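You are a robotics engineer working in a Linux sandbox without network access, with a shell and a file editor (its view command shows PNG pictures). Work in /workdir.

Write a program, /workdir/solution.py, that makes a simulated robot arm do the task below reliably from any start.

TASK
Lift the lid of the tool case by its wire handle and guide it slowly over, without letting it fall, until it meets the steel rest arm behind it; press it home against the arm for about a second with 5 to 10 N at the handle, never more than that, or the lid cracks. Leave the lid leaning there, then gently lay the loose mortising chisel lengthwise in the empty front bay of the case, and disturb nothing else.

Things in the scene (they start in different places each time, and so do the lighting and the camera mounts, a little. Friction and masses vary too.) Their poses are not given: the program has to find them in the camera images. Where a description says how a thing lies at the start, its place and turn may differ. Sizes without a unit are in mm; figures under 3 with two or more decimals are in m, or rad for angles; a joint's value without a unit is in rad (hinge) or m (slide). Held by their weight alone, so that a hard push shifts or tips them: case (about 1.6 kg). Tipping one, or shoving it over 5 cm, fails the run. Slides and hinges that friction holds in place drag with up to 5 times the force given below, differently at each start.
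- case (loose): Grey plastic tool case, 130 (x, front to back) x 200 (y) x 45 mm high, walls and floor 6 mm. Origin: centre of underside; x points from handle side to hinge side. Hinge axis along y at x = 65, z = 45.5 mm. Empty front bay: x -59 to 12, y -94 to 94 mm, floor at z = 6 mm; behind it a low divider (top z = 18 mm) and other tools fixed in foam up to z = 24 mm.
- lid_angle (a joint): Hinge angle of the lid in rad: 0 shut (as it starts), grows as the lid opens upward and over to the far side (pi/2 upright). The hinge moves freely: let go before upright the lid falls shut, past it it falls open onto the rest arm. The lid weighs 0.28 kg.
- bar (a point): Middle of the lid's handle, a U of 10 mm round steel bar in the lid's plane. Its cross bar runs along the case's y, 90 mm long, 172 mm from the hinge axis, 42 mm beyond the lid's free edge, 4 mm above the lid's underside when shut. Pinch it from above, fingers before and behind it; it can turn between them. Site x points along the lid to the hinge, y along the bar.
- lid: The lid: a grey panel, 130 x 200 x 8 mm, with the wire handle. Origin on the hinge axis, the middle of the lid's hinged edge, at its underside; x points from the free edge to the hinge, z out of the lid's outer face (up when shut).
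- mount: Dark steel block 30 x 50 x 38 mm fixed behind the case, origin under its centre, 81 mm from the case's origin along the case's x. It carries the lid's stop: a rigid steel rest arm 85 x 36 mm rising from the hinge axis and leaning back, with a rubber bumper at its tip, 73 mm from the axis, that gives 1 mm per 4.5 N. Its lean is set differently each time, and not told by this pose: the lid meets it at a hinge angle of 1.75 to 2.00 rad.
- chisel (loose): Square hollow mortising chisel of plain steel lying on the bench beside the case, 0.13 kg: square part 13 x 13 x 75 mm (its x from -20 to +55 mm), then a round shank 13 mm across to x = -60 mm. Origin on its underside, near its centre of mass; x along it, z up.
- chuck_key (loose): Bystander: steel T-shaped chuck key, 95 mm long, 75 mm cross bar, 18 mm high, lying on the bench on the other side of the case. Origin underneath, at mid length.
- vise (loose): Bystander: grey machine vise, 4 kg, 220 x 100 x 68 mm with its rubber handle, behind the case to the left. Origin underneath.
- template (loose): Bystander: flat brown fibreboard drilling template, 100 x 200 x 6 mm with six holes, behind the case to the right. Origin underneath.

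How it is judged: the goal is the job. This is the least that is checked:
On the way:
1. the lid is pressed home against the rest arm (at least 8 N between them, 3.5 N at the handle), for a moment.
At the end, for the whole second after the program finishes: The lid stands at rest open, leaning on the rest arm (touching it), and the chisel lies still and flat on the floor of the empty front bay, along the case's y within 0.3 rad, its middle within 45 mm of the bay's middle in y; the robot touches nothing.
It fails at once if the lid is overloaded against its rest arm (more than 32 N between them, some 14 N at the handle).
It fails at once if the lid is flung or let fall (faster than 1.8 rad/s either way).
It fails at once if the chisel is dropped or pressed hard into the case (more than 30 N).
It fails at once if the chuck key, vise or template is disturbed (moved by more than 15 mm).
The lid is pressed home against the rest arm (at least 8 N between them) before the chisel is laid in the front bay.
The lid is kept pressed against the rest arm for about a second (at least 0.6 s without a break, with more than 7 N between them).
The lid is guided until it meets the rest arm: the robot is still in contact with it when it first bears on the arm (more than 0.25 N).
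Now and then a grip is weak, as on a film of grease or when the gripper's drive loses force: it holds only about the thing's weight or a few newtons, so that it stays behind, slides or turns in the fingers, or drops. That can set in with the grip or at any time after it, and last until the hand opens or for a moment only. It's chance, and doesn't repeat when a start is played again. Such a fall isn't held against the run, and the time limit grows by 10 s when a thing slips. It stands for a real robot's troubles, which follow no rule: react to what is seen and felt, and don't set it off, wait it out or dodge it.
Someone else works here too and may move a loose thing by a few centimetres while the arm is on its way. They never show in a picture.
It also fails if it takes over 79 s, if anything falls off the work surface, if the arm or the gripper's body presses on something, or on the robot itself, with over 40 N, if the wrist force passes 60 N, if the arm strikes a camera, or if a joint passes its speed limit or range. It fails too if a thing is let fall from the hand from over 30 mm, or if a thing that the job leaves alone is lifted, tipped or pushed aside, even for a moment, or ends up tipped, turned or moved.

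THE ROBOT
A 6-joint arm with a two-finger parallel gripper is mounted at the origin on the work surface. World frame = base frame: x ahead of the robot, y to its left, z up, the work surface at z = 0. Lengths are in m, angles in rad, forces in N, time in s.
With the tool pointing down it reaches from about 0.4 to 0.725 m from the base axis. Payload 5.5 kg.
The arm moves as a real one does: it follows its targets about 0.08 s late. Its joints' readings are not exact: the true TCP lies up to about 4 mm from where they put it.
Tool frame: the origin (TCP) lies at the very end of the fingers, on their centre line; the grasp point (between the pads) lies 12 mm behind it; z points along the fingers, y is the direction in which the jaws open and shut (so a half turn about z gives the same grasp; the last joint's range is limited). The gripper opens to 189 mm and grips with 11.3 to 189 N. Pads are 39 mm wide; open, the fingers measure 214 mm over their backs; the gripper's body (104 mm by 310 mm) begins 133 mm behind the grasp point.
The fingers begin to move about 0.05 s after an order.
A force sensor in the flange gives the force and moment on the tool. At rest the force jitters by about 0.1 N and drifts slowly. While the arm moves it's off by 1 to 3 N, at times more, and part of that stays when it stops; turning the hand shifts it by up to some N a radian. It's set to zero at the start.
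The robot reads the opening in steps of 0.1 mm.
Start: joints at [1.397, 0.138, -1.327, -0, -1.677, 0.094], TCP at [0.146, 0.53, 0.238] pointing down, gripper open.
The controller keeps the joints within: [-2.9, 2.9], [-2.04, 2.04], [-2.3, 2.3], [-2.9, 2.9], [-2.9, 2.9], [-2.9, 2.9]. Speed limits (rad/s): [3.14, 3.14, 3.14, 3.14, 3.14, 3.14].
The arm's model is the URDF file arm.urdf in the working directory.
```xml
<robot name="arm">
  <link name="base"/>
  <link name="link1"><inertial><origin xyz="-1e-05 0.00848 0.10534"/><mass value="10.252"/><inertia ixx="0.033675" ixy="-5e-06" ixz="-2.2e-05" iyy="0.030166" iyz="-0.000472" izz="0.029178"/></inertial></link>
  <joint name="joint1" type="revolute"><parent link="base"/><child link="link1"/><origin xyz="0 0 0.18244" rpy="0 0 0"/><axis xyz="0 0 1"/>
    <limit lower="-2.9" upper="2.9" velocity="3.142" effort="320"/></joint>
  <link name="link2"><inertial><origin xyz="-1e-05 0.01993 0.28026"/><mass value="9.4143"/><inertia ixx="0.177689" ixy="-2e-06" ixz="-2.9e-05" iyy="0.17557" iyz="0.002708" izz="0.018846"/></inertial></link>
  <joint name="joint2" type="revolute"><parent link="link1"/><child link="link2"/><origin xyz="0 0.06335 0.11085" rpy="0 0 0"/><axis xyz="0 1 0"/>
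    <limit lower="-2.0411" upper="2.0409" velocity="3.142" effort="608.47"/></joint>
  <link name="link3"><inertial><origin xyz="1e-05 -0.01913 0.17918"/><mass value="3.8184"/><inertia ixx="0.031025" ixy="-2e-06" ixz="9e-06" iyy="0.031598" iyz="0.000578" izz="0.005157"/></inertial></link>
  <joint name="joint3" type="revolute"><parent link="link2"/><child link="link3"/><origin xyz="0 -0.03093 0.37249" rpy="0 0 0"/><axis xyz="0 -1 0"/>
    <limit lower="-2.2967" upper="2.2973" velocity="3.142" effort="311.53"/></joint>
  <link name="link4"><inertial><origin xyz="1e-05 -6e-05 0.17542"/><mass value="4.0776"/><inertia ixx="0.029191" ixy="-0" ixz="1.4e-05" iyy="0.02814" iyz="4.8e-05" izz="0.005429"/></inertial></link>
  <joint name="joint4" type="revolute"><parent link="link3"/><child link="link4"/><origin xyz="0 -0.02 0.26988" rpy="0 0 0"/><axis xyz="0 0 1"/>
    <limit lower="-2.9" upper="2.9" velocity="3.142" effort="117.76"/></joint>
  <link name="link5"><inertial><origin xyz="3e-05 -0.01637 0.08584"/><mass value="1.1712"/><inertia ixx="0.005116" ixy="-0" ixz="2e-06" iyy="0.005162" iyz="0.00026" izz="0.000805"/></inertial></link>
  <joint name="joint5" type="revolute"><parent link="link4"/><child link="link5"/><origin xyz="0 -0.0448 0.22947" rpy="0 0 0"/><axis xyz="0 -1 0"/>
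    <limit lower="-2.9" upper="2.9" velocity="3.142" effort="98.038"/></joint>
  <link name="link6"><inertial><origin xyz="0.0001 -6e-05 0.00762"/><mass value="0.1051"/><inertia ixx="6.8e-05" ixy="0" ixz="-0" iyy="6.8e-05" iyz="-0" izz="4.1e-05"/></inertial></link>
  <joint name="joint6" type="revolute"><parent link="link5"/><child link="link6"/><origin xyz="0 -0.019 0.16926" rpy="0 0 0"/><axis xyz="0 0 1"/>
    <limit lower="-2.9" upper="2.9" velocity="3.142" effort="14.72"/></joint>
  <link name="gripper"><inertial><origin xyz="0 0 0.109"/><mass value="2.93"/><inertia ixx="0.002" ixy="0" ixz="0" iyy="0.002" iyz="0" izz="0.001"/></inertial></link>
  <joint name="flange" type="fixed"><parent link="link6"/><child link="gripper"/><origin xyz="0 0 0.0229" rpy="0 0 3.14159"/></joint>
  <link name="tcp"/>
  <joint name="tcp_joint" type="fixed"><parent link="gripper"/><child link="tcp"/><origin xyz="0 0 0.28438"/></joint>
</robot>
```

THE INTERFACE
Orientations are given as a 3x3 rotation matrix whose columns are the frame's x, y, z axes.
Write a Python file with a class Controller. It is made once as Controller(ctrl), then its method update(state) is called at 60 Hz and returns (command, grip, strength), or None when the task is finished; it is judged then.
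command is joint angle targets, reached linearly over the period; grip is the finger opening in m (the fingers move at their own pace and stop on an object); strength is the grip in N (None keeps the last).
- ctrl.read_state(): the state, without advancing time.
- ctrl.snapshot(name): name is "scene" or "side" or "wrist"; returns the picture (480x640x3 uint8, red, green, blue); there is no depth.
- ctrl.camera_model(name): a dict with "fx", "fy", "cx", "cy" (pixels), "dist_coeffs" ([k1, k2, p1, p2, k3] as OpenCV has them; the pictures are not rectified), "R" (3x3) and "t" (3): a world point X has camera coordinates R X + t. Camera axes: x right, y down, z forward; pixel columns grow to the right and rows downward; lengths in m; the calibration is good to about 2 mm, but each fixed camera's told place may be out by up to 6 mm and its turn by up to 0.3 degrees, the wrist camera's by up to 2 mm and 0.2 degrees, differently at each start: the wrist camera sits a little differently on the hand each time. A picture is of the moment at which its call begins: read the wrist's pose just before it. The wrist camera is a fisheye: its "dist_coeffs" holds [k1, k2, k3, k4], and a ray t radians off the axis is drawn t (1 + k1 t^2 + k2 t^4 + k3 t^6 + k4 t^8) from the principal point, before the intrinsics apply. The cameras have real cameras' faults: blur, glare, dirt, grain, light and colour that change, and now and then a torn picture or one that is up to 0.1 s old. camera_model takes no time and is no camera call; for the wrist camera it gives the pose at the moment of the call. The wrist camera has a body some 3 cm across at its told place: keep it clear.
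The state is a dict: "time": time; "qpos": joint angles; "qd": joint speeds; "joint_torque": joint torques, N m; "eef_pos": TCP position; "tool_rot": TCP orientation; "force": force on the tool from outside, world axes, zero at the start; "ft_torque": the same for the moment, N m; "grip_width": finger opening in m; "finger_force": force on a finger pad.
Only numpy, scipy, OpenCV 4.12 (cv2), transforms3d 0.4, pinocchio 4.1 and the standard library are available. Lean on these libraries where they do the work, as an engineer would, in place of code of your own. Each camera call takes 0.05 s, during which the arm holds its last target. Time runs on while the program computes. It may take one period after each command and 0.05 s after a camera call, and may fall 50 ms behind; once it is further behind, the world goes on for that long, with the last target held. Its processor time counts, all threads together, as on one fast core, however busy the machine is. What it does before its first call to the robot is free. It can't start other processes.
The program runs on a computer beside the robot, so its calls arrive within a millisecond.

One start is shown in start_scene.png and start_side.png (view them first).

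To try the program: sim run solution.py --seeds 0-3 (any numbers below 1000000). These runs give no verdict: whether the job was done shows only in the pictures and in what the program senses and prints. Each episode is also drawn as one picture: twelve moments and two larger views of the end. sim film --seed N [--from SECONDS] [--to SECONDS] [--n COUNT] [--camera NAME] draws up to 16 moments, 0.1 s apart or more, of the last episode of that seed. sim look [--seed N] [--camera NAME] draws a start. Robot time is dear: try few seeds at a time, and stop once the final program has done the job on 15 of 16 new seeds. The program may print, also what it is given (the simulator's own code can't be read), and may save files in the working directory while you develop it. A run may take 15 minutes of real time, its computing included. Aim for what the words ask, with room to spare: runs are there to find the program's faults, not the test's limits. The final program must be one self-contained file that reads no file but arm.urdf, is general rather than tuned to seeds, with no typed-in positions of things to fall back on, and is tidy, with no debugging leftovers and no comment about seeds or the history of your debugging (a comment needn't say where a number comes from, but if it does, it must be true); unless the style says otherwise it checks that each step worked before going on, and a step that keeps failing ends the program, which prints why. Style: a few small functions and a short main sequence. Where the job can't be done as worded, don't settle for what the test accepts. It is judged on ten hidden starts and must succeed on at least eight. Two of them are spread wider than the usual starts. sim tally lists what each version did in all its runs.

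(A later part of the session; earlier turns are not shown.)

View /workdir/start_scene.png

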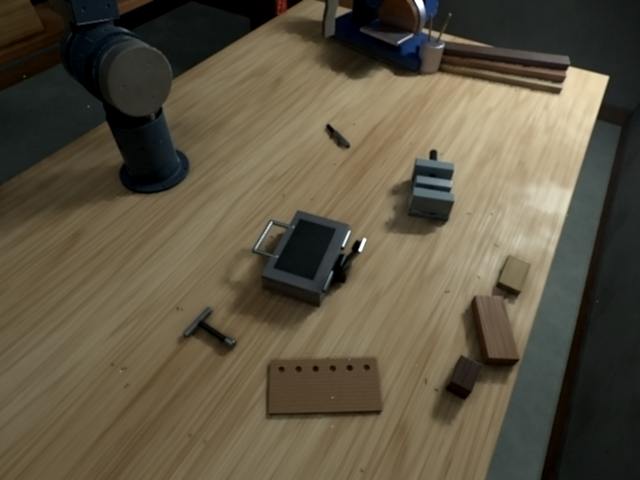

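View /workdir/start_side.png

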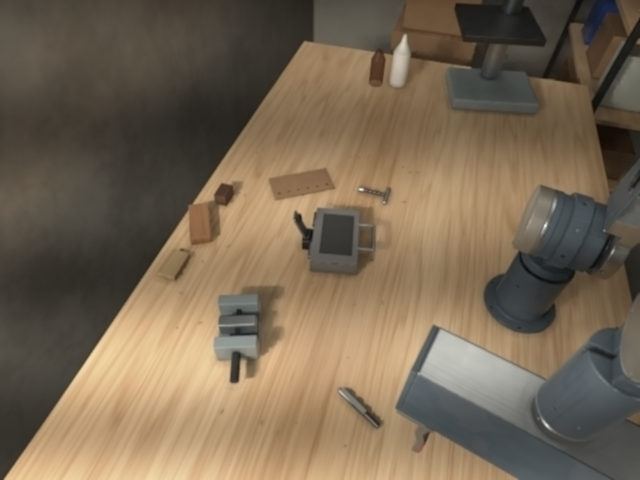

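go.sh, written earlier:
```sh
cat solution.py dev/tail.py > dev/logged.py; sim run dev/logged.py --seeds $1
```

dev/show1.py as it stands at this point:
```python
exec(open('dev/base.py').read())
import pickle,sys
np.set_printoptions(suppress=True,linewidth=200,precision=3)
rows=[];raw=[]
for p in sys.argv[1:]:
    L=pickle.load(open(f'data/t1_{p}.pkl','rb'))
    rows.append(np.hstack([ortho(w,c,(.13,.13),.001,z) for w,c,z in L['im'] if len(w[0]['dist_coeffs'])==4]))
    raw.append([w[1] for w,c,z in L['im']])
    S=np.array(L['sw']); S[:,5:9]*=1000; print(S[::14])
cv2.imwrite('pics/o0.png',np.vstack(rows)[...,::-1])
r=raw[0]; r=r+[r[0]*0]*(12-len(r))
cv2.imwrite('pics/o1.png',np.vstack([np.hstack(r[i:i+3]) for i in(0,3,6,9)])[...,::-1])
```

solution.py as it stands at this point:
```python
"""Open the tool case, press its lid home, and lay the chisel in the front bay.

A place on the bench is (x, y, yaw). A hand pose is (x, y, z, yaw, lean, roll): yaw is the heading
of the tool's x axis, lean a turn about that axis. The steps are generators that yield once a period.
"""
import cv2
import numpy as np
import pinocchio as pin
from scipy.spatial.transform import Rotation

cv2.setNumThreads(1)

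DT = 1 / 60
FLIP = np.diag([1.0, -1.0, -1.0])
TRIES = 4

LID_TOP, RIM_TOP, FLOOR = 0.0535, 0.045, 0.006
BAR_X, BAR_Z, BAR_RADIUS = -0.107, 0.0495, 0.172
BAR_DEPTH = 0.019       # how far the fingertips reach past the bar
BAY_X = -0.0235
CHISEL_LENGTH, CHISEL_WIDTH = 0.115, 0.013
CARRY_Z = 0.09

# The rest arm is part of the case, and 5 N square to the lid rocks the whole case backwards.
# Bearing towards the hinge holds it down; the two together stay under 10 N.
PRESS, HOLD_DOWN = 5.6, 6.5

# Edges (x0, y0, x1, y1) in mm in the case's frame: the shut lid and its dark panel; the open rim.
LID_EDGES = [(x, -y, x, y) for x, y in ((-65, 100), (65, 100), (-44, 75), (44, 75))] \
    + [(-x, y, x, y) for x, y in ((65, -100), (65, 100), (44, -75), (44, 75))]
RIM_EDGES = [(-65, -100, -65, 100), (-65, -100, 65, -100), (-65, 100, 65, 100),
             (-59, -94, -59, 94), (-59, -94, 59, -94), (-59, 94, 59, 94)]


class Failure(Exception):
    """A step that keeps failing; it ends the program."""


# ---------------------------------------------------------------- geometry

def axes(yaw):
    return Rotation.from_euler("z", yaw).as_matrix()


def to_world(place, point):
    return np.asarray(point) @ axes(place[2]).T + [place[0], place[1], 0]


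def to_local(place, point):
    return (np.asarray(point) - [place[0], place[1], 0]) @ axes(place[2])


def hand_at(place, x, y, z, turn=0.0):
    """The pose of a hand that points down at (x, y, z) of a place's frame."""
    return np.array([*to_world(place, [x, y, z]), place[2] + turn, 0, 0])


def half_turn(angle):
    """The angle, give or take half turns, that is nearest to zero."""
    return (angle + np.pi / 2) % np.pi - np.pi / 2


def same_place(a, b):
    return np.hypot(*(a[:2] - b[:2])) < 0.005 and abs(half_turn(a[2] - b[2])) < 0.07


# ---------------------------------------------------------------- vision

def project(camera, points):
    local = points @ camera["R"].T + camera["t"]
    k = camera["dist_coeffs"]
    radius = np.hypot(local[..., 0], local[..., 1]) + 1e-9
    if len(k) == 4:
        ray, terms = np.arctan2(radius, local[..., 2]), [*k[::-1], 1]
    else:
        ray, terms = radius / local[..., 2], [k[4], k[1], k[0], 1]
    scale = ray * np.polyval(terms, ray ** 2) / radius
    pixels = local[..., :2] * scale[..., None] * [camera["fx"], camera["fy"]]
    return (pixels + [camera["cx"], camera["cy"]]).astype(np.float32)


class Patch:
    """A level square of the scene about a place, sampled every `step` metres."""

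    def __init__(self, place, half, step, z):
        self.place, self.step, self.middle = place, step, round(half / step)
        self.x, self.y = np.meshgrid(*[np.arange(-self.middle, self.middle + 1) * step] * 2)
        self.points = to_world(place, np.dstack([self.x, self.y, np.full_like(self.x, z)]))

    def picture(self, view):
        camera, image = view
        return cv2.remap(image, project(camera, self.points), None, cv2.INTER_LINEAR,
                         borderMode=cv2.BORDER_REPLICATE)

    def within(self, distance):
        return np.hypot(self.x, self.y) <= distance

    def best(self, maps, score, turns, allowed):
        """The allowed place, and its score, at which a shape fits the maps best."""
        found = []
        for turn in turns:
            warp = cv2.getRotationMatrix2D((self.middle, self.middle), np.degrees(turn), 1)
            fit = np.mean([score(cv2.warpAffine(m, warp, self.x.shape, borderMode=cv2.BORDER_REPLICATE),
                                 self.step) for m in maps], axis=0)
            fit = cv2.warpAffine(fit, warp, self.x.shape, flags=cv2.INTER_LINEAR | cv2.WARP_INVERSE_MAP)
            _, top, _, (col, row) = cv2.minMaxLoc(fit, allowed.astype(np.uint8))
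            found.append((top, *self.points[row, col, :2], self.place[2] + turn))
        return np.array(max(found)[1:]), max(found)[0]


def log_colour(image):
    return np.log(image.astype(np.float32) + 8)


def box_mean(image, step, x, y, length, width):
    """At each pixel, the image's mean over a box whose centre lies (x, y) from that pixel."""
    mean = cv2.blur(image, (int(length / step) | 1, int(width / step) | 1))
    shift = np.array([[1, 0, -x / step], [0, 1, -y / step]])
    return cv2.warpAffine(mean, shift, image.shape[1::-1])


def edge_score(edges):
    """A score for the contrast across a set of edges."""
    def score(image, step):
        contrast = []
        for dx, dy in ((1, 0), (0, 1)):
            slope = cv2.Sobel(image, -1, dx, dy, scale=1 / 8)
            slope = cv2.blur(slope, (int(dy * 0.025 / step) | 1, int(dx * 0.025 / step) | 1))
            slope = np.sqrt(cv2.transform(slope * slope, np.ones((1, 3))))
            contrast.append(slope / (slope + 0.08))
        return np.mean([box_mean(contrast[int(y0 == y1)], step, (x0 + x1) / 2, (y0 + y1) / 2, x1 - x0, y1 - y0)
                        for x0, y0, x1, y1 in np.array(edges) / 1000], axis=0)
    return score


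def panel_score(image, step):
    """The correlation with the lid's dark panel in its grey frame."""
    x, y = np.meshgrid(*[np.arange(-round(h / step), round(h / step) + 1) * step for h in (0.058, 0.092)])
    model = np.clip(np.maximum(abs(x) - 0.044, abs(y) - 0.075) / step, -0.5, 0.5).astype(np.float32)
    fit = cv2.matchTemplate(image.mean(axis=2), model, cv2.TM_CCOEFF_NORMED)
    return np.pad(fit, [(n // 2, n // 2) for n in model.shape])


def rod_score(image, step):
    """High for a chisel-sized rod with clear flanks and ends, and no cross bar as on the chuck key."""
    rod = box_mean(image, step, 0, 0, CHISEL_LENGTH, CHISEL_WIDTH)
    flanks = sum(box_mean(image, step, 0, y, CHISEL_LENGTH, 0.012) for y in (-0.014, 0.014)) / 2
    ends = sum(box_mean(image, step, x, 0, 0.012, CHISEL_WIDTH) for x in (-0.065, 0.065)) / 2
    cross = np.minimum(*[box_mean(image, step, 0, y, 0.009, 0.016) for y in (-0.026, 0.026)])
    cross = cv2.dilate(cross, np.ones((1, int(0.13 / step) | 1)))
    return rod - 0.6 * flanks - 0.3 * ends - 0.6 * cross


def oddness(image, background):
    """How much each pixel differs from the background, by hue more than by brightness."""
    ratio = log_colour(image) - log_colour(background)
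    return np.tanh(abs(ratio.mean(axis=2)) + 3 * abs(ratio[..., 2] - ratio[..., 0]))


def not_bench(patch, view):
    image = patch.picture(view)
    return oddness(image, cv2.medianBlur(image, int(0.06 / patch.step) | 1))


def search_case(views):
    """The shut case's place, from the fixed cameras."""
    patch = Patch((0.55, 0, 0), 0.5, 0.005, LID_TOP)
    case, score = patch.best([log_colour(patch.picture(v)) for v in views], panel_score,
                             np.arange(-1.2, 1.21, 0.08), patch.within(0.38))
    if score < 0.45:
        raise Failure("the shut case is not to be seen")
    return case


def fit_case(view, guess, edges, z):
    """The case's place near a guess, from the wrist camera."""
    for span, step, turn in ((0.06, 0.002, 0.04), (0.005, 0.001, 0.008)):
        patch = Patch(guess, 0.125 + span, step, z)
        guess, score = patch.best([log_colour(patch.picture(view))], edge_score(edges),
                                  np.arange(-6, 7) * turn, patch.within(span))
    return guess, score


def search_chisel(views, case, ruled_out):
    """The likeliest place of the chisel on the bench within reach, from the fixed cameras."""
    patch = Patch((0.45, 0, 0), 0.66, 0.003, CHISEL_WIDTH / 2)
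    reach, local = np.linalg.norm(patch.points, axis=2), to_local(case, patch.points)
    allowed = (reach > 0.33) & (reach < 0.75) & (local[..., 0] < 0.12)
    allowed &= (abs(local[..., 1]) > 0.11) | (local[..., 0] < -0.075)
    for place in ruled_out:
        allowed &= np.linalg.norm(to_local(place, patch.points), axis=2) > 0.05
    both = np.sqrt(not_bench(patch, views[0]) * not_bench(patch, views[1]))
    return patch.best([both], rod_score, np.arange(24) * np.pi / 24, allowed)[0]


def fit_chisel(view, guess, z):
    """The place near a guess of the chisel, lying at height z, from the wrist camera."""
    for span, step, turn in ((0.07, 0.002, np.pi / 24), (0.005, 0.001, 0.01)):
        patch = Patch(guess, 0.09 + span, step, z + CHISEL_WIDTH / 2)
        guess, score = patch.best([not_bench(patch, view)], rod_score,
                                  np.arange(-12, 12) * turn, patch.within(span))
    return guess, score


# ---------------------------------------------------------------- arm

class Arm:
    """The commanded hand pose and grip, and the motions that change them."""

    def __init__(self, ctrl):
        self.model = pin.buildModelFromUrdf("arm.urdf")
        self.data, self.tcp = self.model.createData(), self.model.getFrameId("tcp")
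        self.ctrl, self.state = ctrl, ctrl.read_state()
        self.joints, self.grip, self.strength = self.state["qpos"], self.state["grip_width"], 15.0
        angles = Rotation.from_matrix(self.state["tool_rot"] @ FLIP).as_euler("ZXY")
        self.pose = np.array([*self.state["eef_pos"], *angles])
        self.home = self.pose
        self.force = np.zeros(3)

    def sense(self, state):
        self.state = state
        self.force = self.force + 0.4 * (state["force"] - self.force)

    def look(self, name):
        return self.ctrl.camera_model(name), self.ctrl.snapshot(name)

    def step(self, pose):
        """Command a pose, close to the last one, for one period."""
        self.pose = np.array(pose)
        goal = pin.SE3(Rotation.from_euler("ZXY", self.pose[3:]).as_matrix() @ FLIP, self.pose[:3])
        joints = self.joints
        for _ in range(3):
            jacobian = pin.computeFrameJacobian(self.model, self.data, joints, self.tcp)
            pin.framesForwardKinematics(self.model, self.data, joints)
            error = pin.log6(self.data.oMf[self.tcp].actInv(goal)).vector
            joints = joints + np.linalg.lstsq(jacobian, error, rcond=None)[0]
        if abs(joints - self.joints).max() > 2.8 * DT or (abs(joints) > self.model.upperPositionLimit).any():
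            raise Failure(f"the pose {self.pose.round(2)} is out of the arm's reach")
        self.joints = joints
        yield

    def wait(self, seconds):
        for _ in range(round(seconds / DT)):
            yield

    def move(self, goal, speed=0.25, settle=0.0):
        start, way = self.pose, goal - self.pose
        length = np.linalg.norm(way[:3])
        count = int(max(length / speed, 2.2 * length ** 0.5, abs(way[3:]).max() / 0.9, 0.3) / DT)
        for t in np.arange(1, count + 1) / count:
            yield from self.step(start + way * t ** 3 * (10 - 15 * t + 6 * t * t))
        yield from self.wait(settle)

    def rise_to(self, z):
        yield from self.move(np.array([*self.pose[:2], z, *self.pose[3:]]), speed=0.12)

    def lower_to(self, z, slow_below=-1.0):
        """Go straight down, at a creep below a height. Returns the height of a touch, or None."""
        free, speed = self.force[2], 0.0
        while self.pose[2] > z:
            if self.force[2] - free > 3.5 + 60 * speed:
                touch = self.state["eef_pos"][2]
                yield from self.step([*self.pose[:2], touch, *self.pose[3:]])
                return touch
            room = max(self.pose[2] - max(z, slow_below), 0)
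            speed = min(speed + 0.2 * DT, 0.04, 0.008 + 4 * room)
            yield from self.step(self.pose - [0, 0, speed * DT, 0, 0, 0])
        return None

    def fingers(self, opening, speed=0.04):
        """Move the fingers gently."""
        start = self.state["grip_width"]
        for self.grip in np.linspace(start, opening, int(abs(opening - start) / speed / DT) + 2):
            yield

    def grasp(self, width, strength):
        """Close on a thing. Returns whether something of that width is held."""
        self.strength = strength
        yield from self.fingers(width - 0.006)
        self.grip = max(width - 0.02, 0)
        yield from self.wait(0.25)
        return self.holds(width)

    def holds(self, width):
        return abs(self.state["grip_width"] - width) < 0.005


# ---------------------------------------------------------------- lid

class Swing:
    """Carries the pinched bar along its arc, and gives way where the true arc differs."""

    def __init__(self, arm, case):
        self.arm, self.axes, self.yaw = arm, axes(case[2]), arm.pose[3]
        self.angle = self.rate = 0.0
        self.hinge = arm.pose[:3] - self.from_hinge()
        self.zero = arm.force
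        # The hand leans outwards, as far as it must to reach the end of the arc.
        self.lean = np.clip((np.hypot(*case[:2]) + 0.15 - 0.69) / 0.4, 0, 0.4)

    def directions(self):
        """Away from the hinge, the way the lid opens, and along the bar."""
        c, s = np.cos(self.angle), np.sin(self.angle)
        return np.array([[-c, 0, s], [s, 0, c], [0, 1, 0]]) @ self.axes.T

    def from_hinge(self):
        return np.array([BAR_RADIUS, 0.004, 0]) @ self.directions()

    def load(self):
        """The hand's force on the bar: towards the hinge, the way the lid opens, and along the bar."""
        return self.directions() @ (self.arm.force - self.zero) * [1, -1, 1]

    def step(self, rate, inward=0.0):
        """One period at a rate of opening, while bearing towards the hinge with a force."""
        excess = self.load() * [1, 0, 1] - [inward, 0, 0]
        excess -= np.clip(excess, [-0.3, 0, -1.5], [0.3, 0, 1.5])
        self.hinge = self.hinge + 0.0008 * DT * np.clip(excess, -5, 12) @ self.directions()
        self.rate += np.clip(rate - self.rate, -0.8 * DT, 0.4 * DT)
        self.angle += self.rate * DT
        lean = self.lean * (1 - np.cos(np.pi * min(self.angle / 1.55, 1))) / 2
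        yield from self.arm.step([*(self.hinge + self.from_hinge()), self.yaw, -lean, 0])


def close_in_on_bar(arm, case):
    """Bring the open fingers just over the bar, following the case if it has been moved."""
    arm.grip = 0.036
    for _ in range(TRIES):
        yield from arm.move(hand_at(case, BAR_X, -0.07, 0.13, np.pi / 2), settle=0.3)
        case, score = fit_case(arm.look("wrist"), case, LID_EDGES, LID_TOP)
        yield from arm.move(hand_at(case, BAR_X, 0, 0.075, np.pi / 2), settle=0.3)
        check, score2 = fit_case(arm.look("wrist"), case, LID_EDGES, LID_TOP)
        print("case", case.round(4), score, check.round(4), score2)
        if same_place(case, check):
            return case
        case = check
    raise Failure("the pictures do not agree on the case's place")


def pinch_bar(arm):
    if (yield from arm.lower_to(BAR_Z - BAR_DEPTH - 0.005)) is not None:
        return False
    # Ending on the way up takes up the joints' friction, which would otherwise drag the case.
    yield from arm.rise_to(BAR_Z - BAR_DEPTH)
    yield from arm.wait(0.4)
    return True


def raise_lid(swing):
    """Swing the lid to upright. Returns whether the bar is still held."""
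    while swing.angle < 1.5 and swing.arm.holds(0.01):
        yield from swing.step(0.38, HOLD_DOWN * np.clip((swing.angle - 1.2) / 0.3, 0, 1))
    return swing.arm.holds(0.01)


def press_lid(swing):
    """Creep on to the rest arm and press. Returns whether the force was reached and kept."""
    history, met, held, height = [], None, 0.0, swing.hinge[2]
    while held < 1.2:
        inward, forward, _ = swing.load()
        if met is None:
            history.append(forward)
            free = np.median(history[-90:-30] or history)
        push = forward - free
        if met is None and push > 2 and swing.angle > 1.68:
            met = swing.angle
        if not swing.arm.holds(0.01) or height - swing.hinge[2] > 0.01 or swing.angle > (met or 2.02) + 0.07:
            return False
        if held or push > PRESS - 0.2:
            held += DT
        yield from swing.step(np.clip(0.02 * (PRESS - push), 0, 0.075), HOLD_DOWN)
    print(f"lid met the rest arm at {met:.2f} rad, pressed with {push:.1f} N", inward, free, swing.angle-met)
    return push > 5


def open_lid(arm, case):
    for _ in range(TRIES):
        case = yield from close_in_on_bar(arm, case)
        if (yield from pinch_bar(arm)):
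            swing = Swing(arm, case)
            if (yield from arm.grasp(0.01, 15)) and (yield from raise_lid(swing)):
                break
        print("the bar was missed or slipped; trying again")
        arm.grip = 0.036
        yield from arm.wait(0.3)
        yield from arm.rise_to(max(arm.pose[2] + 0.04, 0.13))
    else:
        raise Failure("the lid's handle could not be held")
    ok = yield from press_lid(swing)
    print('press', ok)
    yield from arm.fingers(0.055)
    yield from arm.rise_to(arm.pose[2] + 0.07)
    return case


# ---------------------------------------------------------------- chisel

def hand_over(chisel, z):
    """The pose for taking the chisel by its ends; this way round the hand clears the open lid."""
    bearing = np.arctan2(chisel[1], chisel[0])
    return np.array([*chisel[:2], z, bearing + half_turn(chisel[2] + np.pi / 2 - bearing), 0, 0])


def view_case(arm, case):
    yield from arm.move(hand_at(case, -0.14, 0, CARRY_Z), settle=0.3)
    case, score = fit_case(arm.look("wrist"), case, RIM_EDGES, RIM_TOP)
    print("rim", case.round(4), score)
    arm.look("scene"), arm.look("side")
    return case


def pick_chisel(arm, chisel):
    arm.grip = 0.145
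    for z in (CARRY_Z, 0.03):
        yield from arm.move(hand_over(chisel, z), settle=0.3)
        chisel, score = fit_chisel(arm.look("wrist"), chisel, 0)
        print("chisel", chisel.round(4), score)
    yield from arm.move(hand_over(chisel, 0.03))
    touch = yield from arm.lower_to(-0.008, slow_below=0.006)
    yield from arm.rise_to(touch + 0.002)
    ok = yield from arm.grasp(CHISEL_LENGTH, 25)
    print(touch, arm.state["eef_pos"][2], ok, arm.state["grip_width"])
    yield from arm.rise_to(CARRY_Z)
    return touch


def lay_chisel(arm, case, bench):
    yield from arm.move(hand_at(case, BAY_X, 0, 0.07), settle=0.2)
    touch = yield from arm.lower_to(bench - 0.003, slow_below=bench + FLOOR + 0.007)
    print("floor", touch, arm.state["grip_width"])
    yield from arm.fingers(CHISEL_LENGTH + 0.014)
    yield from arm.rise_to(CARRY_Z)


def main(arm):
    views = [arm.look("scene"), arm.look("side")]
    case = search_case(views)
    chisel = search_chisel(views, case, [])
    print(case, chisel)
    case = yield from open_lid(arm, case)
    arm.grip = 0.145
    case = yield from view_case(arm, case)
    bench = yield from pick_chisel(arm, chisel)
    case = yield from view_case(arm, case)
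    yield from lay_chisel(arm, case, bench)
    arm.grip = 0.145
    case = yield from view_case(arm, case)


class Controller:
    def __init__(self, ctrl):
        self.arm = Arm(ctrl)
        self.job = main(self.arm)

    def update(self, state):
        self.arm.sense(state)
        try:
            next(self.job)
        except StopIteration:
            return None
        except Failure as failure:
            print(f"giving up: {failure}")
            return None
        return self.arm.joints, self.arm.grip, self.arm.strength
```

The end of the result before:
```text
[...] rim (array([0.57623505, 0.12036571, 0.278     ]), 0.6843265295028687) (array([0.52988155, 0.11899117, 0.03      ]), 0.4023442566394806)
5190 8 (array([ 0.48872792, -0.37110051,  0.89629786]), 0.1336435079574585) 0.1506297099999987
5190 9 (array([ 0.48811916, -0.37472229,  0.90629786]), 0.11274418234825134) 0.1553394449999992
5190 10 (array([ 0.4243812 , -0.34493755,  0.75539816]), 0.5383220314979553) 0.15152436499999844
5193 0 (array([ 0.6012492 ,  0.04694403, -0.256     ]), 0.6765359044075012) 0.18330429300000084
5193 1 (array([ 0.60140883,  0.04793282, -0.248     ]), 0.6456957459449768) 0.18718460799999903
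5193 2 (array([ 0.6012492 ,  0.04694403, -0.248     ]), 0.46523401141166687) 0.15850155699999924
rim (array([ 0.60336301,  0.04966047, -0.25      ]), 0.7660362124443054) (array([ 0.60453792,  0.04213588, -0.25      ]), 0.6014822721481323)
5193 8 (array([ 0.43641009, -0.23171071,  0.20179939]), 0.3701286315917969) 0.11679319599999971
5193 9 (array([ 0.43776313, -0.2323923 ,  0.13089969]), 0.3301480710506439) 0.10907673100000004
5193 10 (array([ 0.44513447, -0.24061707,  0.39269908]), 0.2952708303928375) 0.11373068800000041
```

```bash
cd /workdir; python3 - <<'E'
s=open('solution.py').read()
s=s.replace("""    rod = box_mean(image, step, 0, 0, CHISEL_LENGTH, CHISEL_WIDTH)
""","""    parts = [box_mean(image, step, x, 0, CHISEL_LENGTH / 5, 0.009) for x in np.arange(-2, 3) * CHISEL_LENGTH / 5]
    rod = (np.mean(parts, axis=0) + np.min(parts, axis=0)) / 2
""").replace("for y in (-0.014, 0.014)) / 2","for y in (-0.02, 0.02)) / 2")
open('solution.py','w').write(s)
open('dev/t3.py','w').write(s+'''
def main(arm):
    views = [arm.look("scene"), arm.look("side")]
    case = search_case(views)
    chisel = search_chisel(views, case, [])
    arm.grip=.145
    yield from arm.move(hand_over(chisel, .15),speed=.35)
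    for z in (.09,.05):
        yield from arm.move(hand_over(chisel, z), settle=0.3)
        fit_chisel(arm.look("wrist"), chisel, 0)
'''+open('dev/tail.py').read())
E
sim run dev/t3.py --seeds 3-18 | grep -v -e peaks -e drawn -e printed; cat > dev/chis.py <<'E'
import sys; sys.path.insert(0,'.')
from solution import *
import pickle,glob
def load():
    D=[]
    for p in (5189,5190,5193):
        L=pickle.load(open(f'data/t1_{p}.pkl','rb'))['im']
        D+=[(f't{p}',L[i][0],np.array(L[i][1]),0) for i in (9,10)]
    for f in sorted(glob.glob('data/r*.pkl')):
        D+=[(f[5:-4],*c[2][:3]) for c in pickle.load(open(f,'rb'))['calls'] if c[0]=='fit_chisel']
    return D
def sheet(o,n,name='pics/o0.png'):
    o=o+[o[0]*0]*(-len(o)%n); cv2.imwrite(name,np.vstack([np.hstack(o[i:i+n]) for i in range(0,len(o),n)])[...,::-1])
if __name__=='__main__':
    o=[]
    for n,v,g,z in load()[int(sys.argv[1]):]:
        c,s=fit_chisel(v,g,z)
        im=Patch(c,.1,.0007,z+.0065).picture(v)[73:-73]; im=(255*(im/255)**.7).astype('u1')
        for x in(143-82,143+82): cv2.line(im,(x,0),(x,50),(0,0,255))
        for y in(61,79): cv2.line(im,(0,y),(45,y),(0,0,255)); cv2.line(im,(245,y),(290,y),(0,0,255))
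        cv2.putText(im,f'{n} {s:.2f} {1000*np.hypot(*(c-g)[:2]):.0f}',(3,135),0,.5,(255,0,0)); o.append(im)
    sheet(o,6)
E
python3 dev/chis.py 0
```

View /workdir/pics/o0.png

```text
seed 3: ran (6.9 s, 0.65 s of it while the program computed)
    [5.4] data/r9784.pkl
seed 4: ran (5.97 s, 0.68 s of it while the program computed)
    [4.5] data/r9785.pkl
seed 5: ran (4.93 s, 0.69 s of it while the program computed)
    [3.5] data/r9786.pkl
seed 6: ran (5.86 s, 0.62 s of it while the program computed)
    [4.4] data/r9787.pkl
seed 7: ran (6.02 s, 0.66 s of it while the program computed)
    [4.6] data/r10359.pkl
seed 8: ran (6.19 s, 0.68 s of it while the program computed)
    [4.7] data/r10411.pkl
seed 9: ran (4.99 s, 0.49 s of it while the program computed)
    [3.5] data/r10414.pkl
seed 10: ran (6.05 s, 0.7 s of it while the program computed)
    [4.6] data/r10444.pkl
seed 11: ran (4.88 s, 0.65 s of it while the program computed)
    [3.4] data/r10987.pkl
seed 12: ran (6.32 s, 0.62 s of it while the program computed)
    [4.9] data/r10990.pkl
seed 13: ran (6.46 s, 0.64 s of it while the program computed)
    [5.0] data/r11064.pkl
seed 14: ran (5.38 s, 0.72 s of it while the program computed)
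    [4.0] data/r11097.pkl
seed 15: ran (5.15 s, 0.57 s of it while the program computed)
    [3.7] data/r11504.pkl
seed 16: ran (6.3 s, 0.68 s of it while the program computed)
    [4.9] data/r11911.pkl
seed 17: ran (5.16 s, 0.66 s of it while the program computed)
    [3.7] data/r11914.pkl
seed 18: ran (6.12 s, 0.74 s of it while the program computed)
    [4.8] data/r11917.pkl
16 run
```

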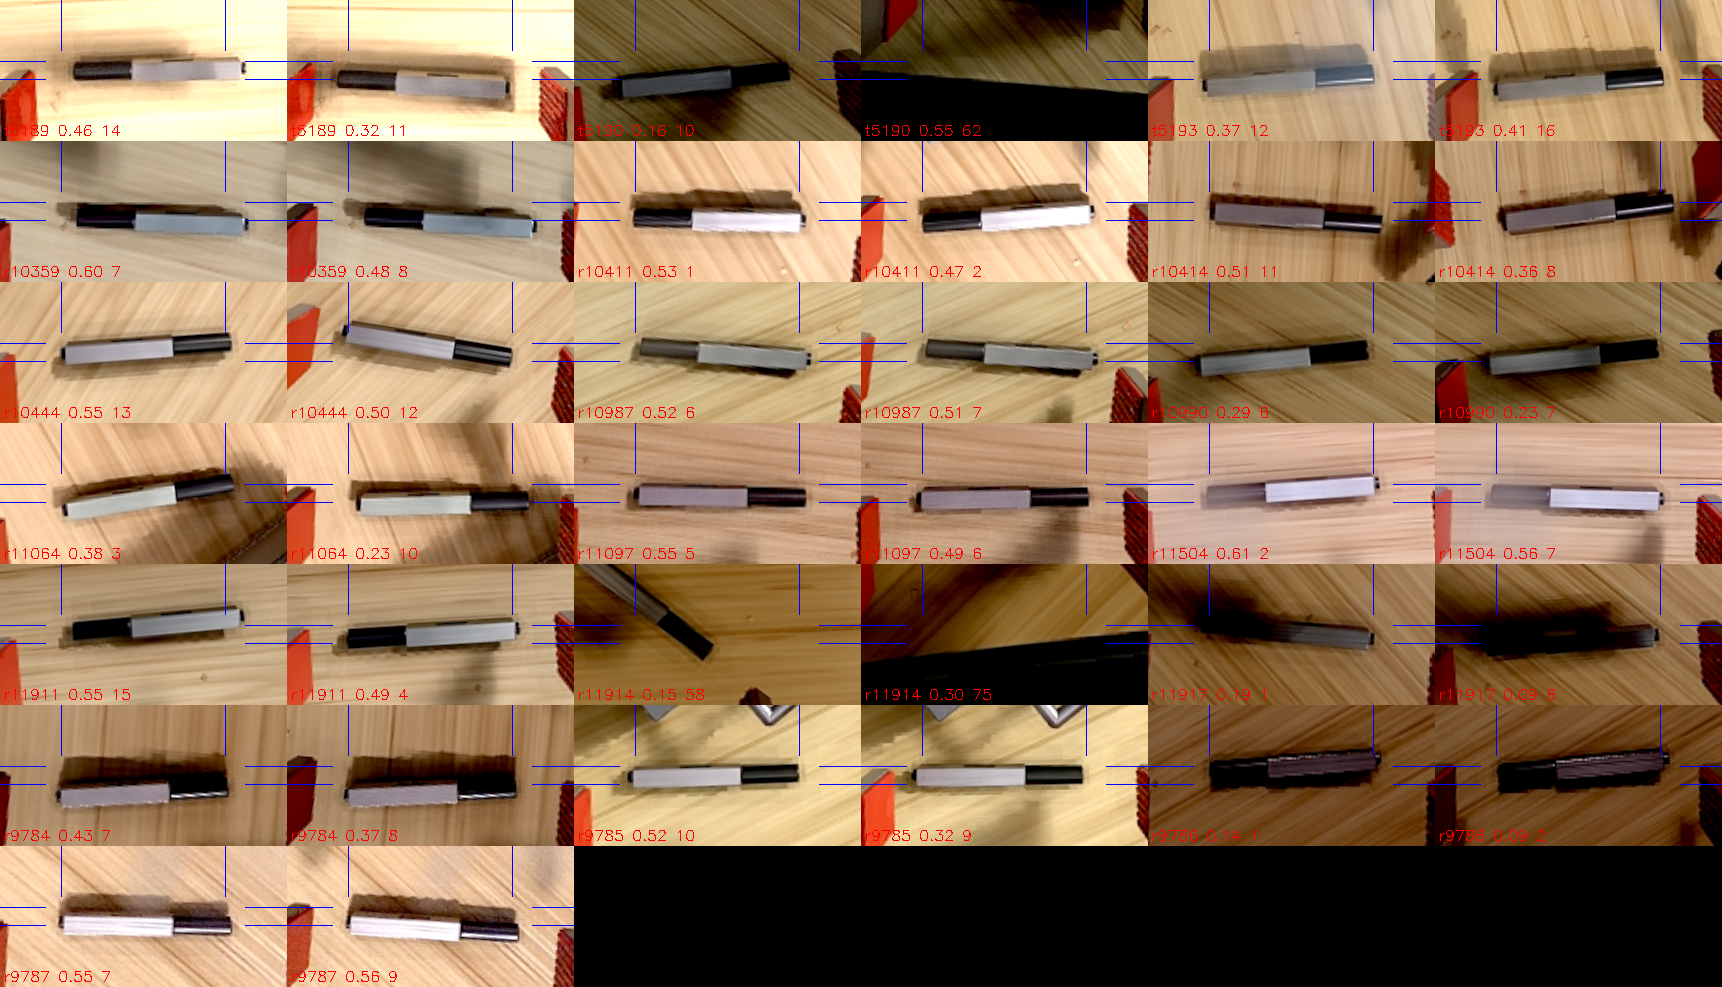

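```bash
cd /workdir; python3 - <<'E'
s=open('solution.py').read()
s=s.replace('''

class Failure''','''CHISEL_EDGES = [(-57, -7, 57, -7), (-57, 7, 57, 7), (-58, -5, -58, 5), (57, -5, 57, 5), (-18, -5, -18, 5)]


class Failure''',1).replace("(-59, 94, 59, 94)]\n\nCHISEL","(-59, 94, 59, 94)]\nCHISEL").replace("(-59, 94, 59, 94)]CHISEL","(-59, 94, 59, 94)]\nCHISEL")
s=s.replace("def edge_score(edges):","def edge_score(edges, run=0.025):").replace("dy * 0.025","dy * run").replace("dx * 0.025","dx * run")
s=s.replace('''def search_case(''','''def greyness(image):
    """Near 1 on steel and near 0 on wood, whether it is lit or in shadow."""
    colour = image.astype(np.float32)
    warmth = (colour[..., 0] - colour[..., 2]) / (colour.sum(axis=2) + 6)
    return np.clip(1 - warmth / max(np.percentile(warmth, 60), 0.03), 0, 1).astype(np.float32)


def chisel_score(layers, step):
    """A grey rod with the chisel's outline; the layers are log colour, then greyness."""
    return rod_score(layers[..., 3], step) + edge_score(CHISEL_EDGES, 0.01)(layers[..., :3], step)


def search_case(''')
a=s.index("    for span, step, turn in ((0.07, 0.002"); b=s.index("# ---------------------------------------------------------------- arm")
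s=s[:a]+'''    for span, step, turns in ((0.06, 0.002, np.arange(-32, 32) * np.pi / 32),
                              (0.006, 0.001, np.arange(-6, 7) * 0.015)):
        patch = Patch(guess, 0.08 + span, step, z + CHISEL_WIDTH - 0.003)
        image = patch.picture(view)
        guess, score = patch.best([np.dstack([log_colour(image), greyness(image)])], chisel_score,
                                  turns, patch.within(span))
    return guess, score


'''+s[b:]
open('solution.py','w').write(s)
E
sed -n 26,34p solution.py; time python3 dev/chis.py 0
```

View /workdir/pics/o0.png

```text
PRESS, HOLD_DOWN = 5.6, 6.5

# Edges (x0, y0, x1, y1) in mm in the case's frame: the shut lid and its dark panel; the open rim.
LID_EDGES = [(x, -y, x, y) for x, y in ((-65, 100), (65, 100), (-44, 75), (44, 75))] \
    + [(-x, y, x, y) for x, y in ((65, -100), (65, 100), (44, -75), (44, 75))]
RIM_EDGES = [(-65, -100, -65, 100), (-65, -100, 65, -100), (-65, 100, 65, 100),
             (-59, -94, -59, 94), (-59, -94, 59, -94), (-59, 94, 59, 94)]
CHISEL_EDGES = [(-57, -7, 57, -7), (-57, 7, 57, 7), (-58, -5, -58, 5), (57, -5, 57, 5), (-18, -5, -18, 5)]


real	0m16.734s
user	0m16.794s
sys	0m0.211s
```

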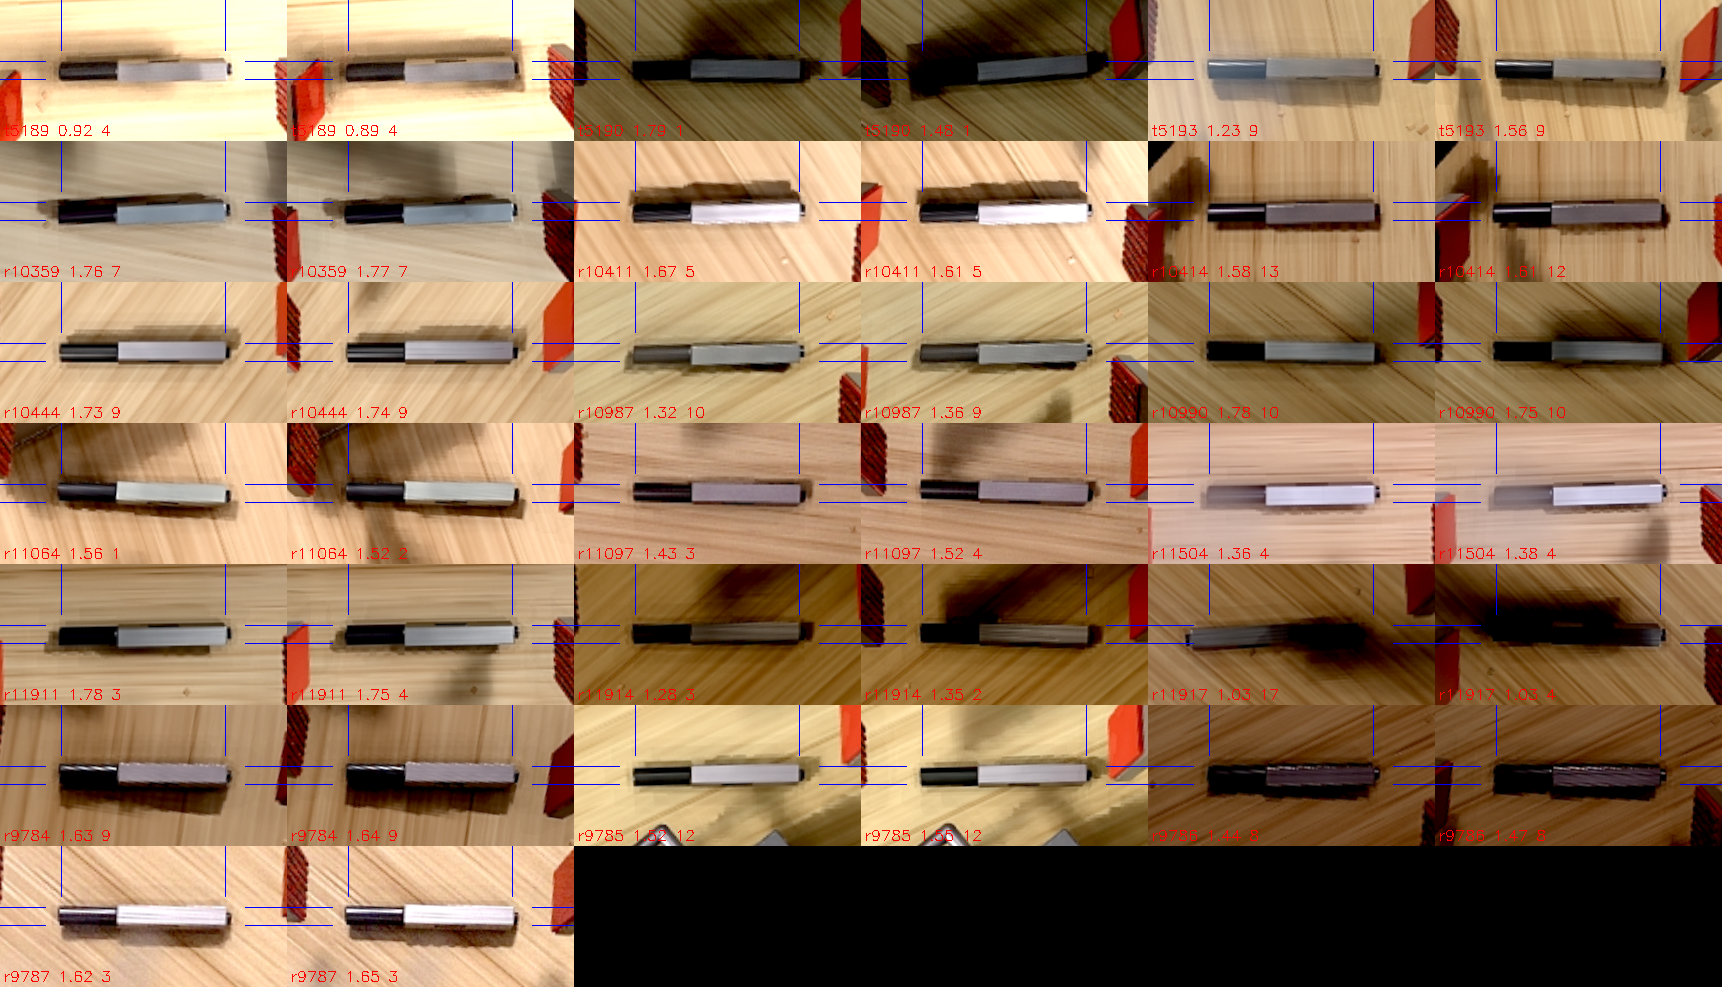

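```bash
cd /workdir; mkdir -p data/old; sh dev/go.sh 0-3; cat > dev/sw.py <<'E'
exec(open('dev/plot.py').read())
import pickle,sys
o=[]
for p in sys.argv[1:]:
    L=pickle.load(open(f'data/r{p}.pkl','rb')); S=np.array(L['sw']); T=np.array(L['st'])
    o.append(plot(S[:,0],[*S[:,2:5].T,S[:,1]*5,(S[:,5]-S[0,5])*1000,(S[:,7]-S[0,7])*1000],-6,12,W=1000,H=400,step=2,title=p))
    k=T[:,0]>S[-1,0]-.5
    o[-1]=np.hstack([o[-1],plot(T[k,0],[*T[k,1:4].T,T[k,6]*200,T[k,13]*100],-15,25,W=1000,H=400,step=5)])
cv2.imwrite('pics/o0.png',np.vstack(o))
E
```

```text
seed 0: ran (11.79 s, 0.88 s of it while the program computed)
  peaks (forces smoothed over 0.04 s; joint_speed as a share of its limit): {'wrist_N': 5.09, 'joint_speed': 0.38}
  printed:
    [0.0] [ 0.565 -0.005 -0.32 ] [ 0.375      -0.216       1.57079633]
    [4.5] case [ 0.5732 -0.0119 -0.288 ] 0.7356243133544922 [ 0.5801  0.0111 -0.288 ] 0.5658678412437439
    [6.4] case [ 0.5742 -0.0122 -0.296 ] 0.7036494016647339 [ 0.5802  0.011  -0.296 ] 0.5744783878326416
    [8.4] case [ 0.5742 -0.0122 -0.296 ] 0.7043529152870178 [ 0.5802  0.011  -0.296 ] 0.5746917724609375
    [10.4] case [ 0.5742 -0.0122 -0.296 ] 0.7131096124649048 [ 0.5802  0.011  -0.296 ] 0.576235294342041
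    [10.4] giving up: the pictures do not agree on the case's place
    [10.4] data/r22415.pkl
seed 1: ran (11.69 s, 0.88 s of it while the program computed)
  peaks (forces smoothed over 0.04 s; joint_speed as a share of its limit): {'wrist_N': 5.02, 'joint_speed': 0.46}
  printed:
    [0.0] [0.58 0.12 0.24] [ 0.474      -0.378       0.78539816]
    [4.4] case [0.5817 0.1173 0.264 ] 0.7965623736381531 [0.5742 0.1412 0.264 ] 0.5688827633857727
    [6.4] case [0.5807 0.1171 0.256 ] 0.7771451473236084 [0.5744 0.1412 0.256 ] 0.5647506713867188
    [8.3] case [0.5807 0.1171 0.256 ] 0.7728660702705383 [0.5744 0.1412 0.264 ] 0.5711695551872253
    [10.3] case [0.5809 0.1171 0.256 ] 0.7852139472961426 [0.5746 0.1413 0.264 ] 0.5680822730064392
    [10.3] giving up: the pictures do not agree on the case's place
    [10.3] data/r22416.pkl
seed 2: stopped at 22.16 s: the force at the wrist passed 60 N (22.16 s, 0.44 s of it while the program computed)
  peaks (forces smoothed over 0.04 s; joint_speed as a share of its limit): {'wrist_N': 65.29, 'joint_speed': 0.53}; upsets: ['case was moved 19 mm at 2.5 s']
  printed:
    [0.0] [ 0.585  0.065 -0.24 ] [ 0.447      -0.222       0.26179939]
    [4.2] case [ 0.6011  0.0466 -0.256 ] 0.771445631980896 [ 0.6011  0.0466 -0.248 ] 0.6156481504440308
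    [19.6] lid met the rest arm at 1.90 rad, pressed with 5.4 N 6.944081606543412 1.6169843735551472 0.037599761601054826
    [19.6] press True
seed 3: ran (12.24 s, 0.84 s of it while the program computed)
  peaks (forces smoothed over 0.04 s; joint_speed as a share of its limit): {'wrist_N': 4.96, 'joint_speed': 0.47}; upsets: ['case was moved 25 mm at 2.4 s']
  printed:
    [0.0] [ 0.58  -0.065  0.08 ] [ 0.477 -0.264  0.   ]
    [5.0] case [ 0.5701 -0.0427  0.048 ] 0.7616382837295532 [ 0.5709 -0.0166  0.04  ] 0.6114537715911865
    [7.0] case [ 0.5699 -0.0427  0.032 ] 0.7349036931991577 [ 0.5711 -0.0157  0.032 ] 0.6083278059959412
    [8.9] case [ 0.5699 -0.0427  0.04  ] 0.7416379451751709 [ 0.5709 -0.0166  0.04  ] 0.6116585731506348
    [10.8] case [ 0.5699 -0.0427  0.048 ] 0.724989652633667 [ 0.5716 -0.0156  0.048 ] 0.6023390293121338
    [10.8] giving up: the pictures do not agree on the case's place
    [10.8] data/r22420.pkl
seed 0 drawn, picture: /workdir/pics/film_40_0.png
seed 1 drawn, picture: /workdir/pics/film_40_1.png
seed 2 drawn, picture: /workdir/pics/film_40_2.png
seed 3 drawn, picture: /workdir/pics/film_40_3.png
4 run
```

```bash
cd /workdir; sim film --seed 2 --from 19.5 --to 22.2 --n 9 --camera scene
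```

View /workdir/pics/film_40_2.png

```text
picture: /workdir/pics/part_1_2.png
```

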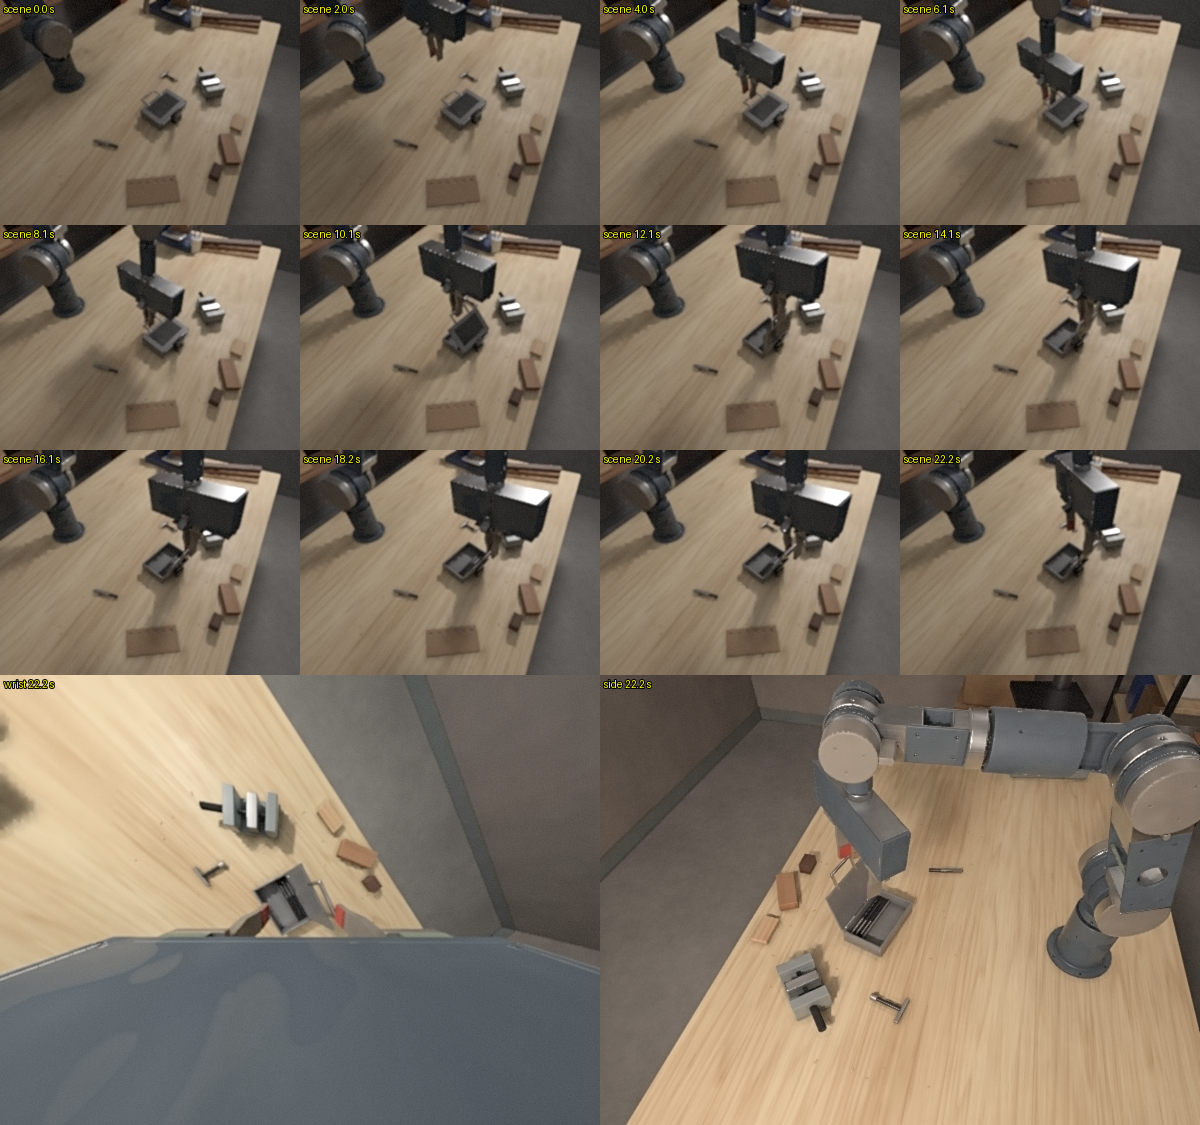

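```bash
cd /workdir; python3 - <<'E'
s=open('solution.py').read()
s=s.replace("""        return self.ctrl.camera_model(name), self.ctrl.snapshot(name)
""","""        camera, image = self.ctrl.camera_model(name), self.ctrl.snapshot(name)
        return camera, image[:HAND_ROW] if name == "wrist" else image
""").replace("CARRY_Z = 0.09\n","CARRY_Z = 0.09\nHAND_ROW = 285          # from this row down, the wrist camera sees the hand's body\n")
s=s.replace("""    yield from arm.rise_to(arm.pose[2] + 0.07)
""","""    yield from arm.rise_to(arm.pose[2] + 0.05)
    yield from arm.move(hand_at(case, -0.02, 0, arm.pose[2], 0.8))
""")
open('solution.py','w').write(s)
from solution import *
import pickle
for p in (22415,22416,22420):
    for c in pickle.load(open(f'data/r{p}.pkl','rb'))['calls']:
        if c[0]=='fit_case':
            v,g,e,z=c[2]; r=fit_case((v[0],v[1][:285]),g,e,z); print(p,r[0].round(4),r[1])
E
sh dev/go.sh 0-3
```

```text
22415 [ 0.5732 -0.0119 -0.288 ] 0.7356243133544922
22415 [ 0.5732 -0.0119 -0.288 ] 0.49854254722595215
22415 [ 0.5742 -0.0122 -0.296 ] 0.704107403755188
22415 [ 0.5732 -0.0119 -0.296 ] 0.5014380812644958
22415 [ 0.5742 -0.0122 -0.296 ] 0.7022848725318909
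22415 [ 0.5732 -0.0119 -0.296 ] 0.5081688165664673
22415 [ 0.5742 -0.0122 -0.296 ] 0.7123936414718628
22415 [ 0.5732 -0.0119 -0.296 ] 0.5078885555267334
22416 [0.5817 0.1173 0.264 ] 0.7965623736381531
22416 [0.5807 0.1171 0.256 ] 0.5173385143280029
22416 [0.5807 0.1171 0.256 ] 0.7486109733581543
22416 [0.5807 0.1171 0.256 ] 0.5039605498313904
22416 [0.5807 0.1171 0.264 ] 0.753034770488739
22416 [0.5807 0.1171 0.264 ] 0.5206228494644165
22416 [0.5809 0.1171 0.256 ] 0.75902259349823
22416 [0.5809 0.1171 0.264 ] 0.5104454755783081
22420 [ 0.5701 -0.0427  0.048 ] 0.7616382837295532
22420 [ 0.5722 -0.0436  0.048 ] 0.5112965703010559
22420 [ 0.5699 -0.0427  0.032 ] 0.7058553099632263
22420 [ 0.5729 -0.0426  0.056 ] 0.5113219022750854
22420 [ 0.5699 -0.0427  0.04  ] 0.702167272567749
22420 [ 0.5729 -0.0425  0.056 ] 0.5087088942527771
22420 [ 0.5699 -0.0427  0.048 ] 0.6944388151168823
22420 [ 0.5729 -0.0425  0.056 ] 0.5182702541351318
seed 0: ran (35.98 s, 0.82 s of it while the program computed)
  peaks (forces smoothed over 0.04 s; joint_speed as a share of its limit): {'wrist_N': 16.45, 'joint_speed': 0.57}
  printed:
    [0.0] [ 0.565 -0.005 -0.32 ] [ 0.375      -0.216       1.57079633]
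    [4.4] case [ 0.5732 -0.0119 -0.288 ] 0.7362914681434631 [ 0.5742 -0.0122 -0.288 ] 0.4984970688819885
    [17.5] lid met the rest arm at 1.79 rad, pressed with 5.4 N 6.86880728527081 1.1378670792887715 0.027921546545524256
    [17.5] press True
    [21.3] rim [ 0.5735 -0.011  -0.288 ] 0.7388968467712402
    [22.9] chisel [ 0.38   -0.216   1.5858] 1.0860613584518433
    [23.9] chisel [ 0.38   -0.216   1.6008] 0.8557174205780029
    [27.4] 0.0020548603661110984 0.002068135868504987 True 0.114688
    [29.5] rim [ 0.5735 -0.011  -0.288 ] 0.7250197529792786
    [32.5] floor 0.013911339123229638 0.11443199999999999
    [34.5] rim [ 0.5735 -0.011  -0.288 ] 0.7289609313011169
    [34.5] data/r26484.pkl
seed 1: ran (38.83 s, 0.77 s of it while the program computed)
  peaks (forces smoothed over 0.04 s; joint_speed as a share of its limit): {'wrist_N': 13.94, 'joint_speed': 0.53}
  printed:
    [0.0] [0.58 0.12 0.24] [ 0.474      -0.378       0.78539816]
    [4.2] case [0.5817 0.1173 0.264 ] 0.79561847448349 [0.5807 0.1171 0.256 ] 0.5221640467643738
    [17.9] lid met the rest arm at 1.87 rad, pressed with 5.4 N 6.954144162772305 2.131604510174072 0.023987850318132997
    [17.9] press True
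    [21.7] rim [0.5341 0.1055 0.264 ] 0.6208991408348083
    [24.1] chisel [ 0.4761 -0.3829 -2.3262] 1.7931689023971558
    [25.2] chisel [ 0.4754 -0.3809 -2.3262] 1.6012451648712158
    [28.6] 0.0026555440663542963 0.0026443104897371957 True 0.114688
    [31.4] rim [0.5766 0.117  0.264 ] 0.6998037695884705
    [35.3] floor 0.00846760788551871 0.114688
    [37.4] rim [0.5353 0.1049 0.264 ] 0.621882975101471
    [37.4] data/r26486.pkl
seed 2: ran (40.04 s, 0.89 s of it while the program computed)
  peaks (forces smoothed over 0.04 s; joint_speed as a share of its limit): {'wrist_N': 14.51, 'joint_speed': 0.57}; upsets: ['case was moved 19 mm at 2.4 s']
  printed:
    [0.0] [ 0.585  0.065 -0.24 ] [ 0.447      -0.222       0.26179939]
    [4.1] case [ 0.6011  0.0466 -0.256 ] 0.7713548541069031 [ 0.6014  0.0476 -0.248 ] 0.5148385167121887
    [20.4] lid met the rest arm at 1.90 rad, pressed with 5.4 N 7.063660772261177 2.0046723798037123 0.04333871462048755
    [20.4] press True
    [24.1] rim [ 0.6001  0.0469 -0.256 ] 0.797153651714325
    [25.9] chisel [ 0.4389 -0.2304  3.3202] 1.453988790512085
    [27.0] chisel [ 0.4389 -0.2304  3.3202] 1.3647210597991943
    [30.6] 0.0022031238928851265 0.002192413845798411 True 0.114688
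    [32.8] rim [ 0.6001  0.0469 -0.256 ] 0.7966756224632263
    [36.5] floor 0.008571819208928121 0.114688
    [38.6] rim [ 0.6004  0.0479 -0.248 ] 0.7903210520744324
    [38.6] data/r26490.pkl
seed 3: ran (41.83 s, 0.79 s of it while the program computed)
  peaks (forces smoothed over 0.04 s; joint_speed as a share of its limit): {'wrist_N': 12.81, 'joint_speed': 0.51}; upsets: ['case was moved 25 mm at 2.3 s']
  printed:
    [0.0] [ 0.58  -0.065  0.08 ] [ 0.477 -0.264  0.   ]
    [4.9] case [ 0.5701 -0.0427  0.048 ] 0.7621830105781555 [ 0.5722 -0.0436  0.048 ] 0.513667106628418
    [21.1] lid met the rest arm at 2.04 rad, pressed with 5.7 N 6.728824021793175 0.7264881389294857 0.016934712337278945
    [21.1] press True
    [24.9] rim [ 0.5711 -0.0427  0.048 ] 0.8095145225524902
    [27.2] chisel [ 0.472  -0.2562  2.9902] 1.6334034204483032
    [28.2] chisel [ 0.4721 -0.2552  2.9902] 1.627652883529663
    [31.6] 0.002479192011916008 0.0024839623804299212 True 0.114688
    [34.6] rim [ 0.5712 -0.0437  0.048 ] 0.813714325428009
    [38.3] floor 0.008753272497056878 0.114688
    [40.4] rim [ 0.5712 -0.0437  0.048 ] 0.8105981349945068
    [40.4] data/r26489.pkl
seed 0 drawn, picture: /workdir/pics/film_44_0.png
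seed 1 drawn, picture: /workdir/pics/film_44_1.png
seed 2 drawn, picture: /workdir/pics/film_44_2.png
seed 3 drawn, picture: /workdir/pics/film_44_3.png
4 run
```

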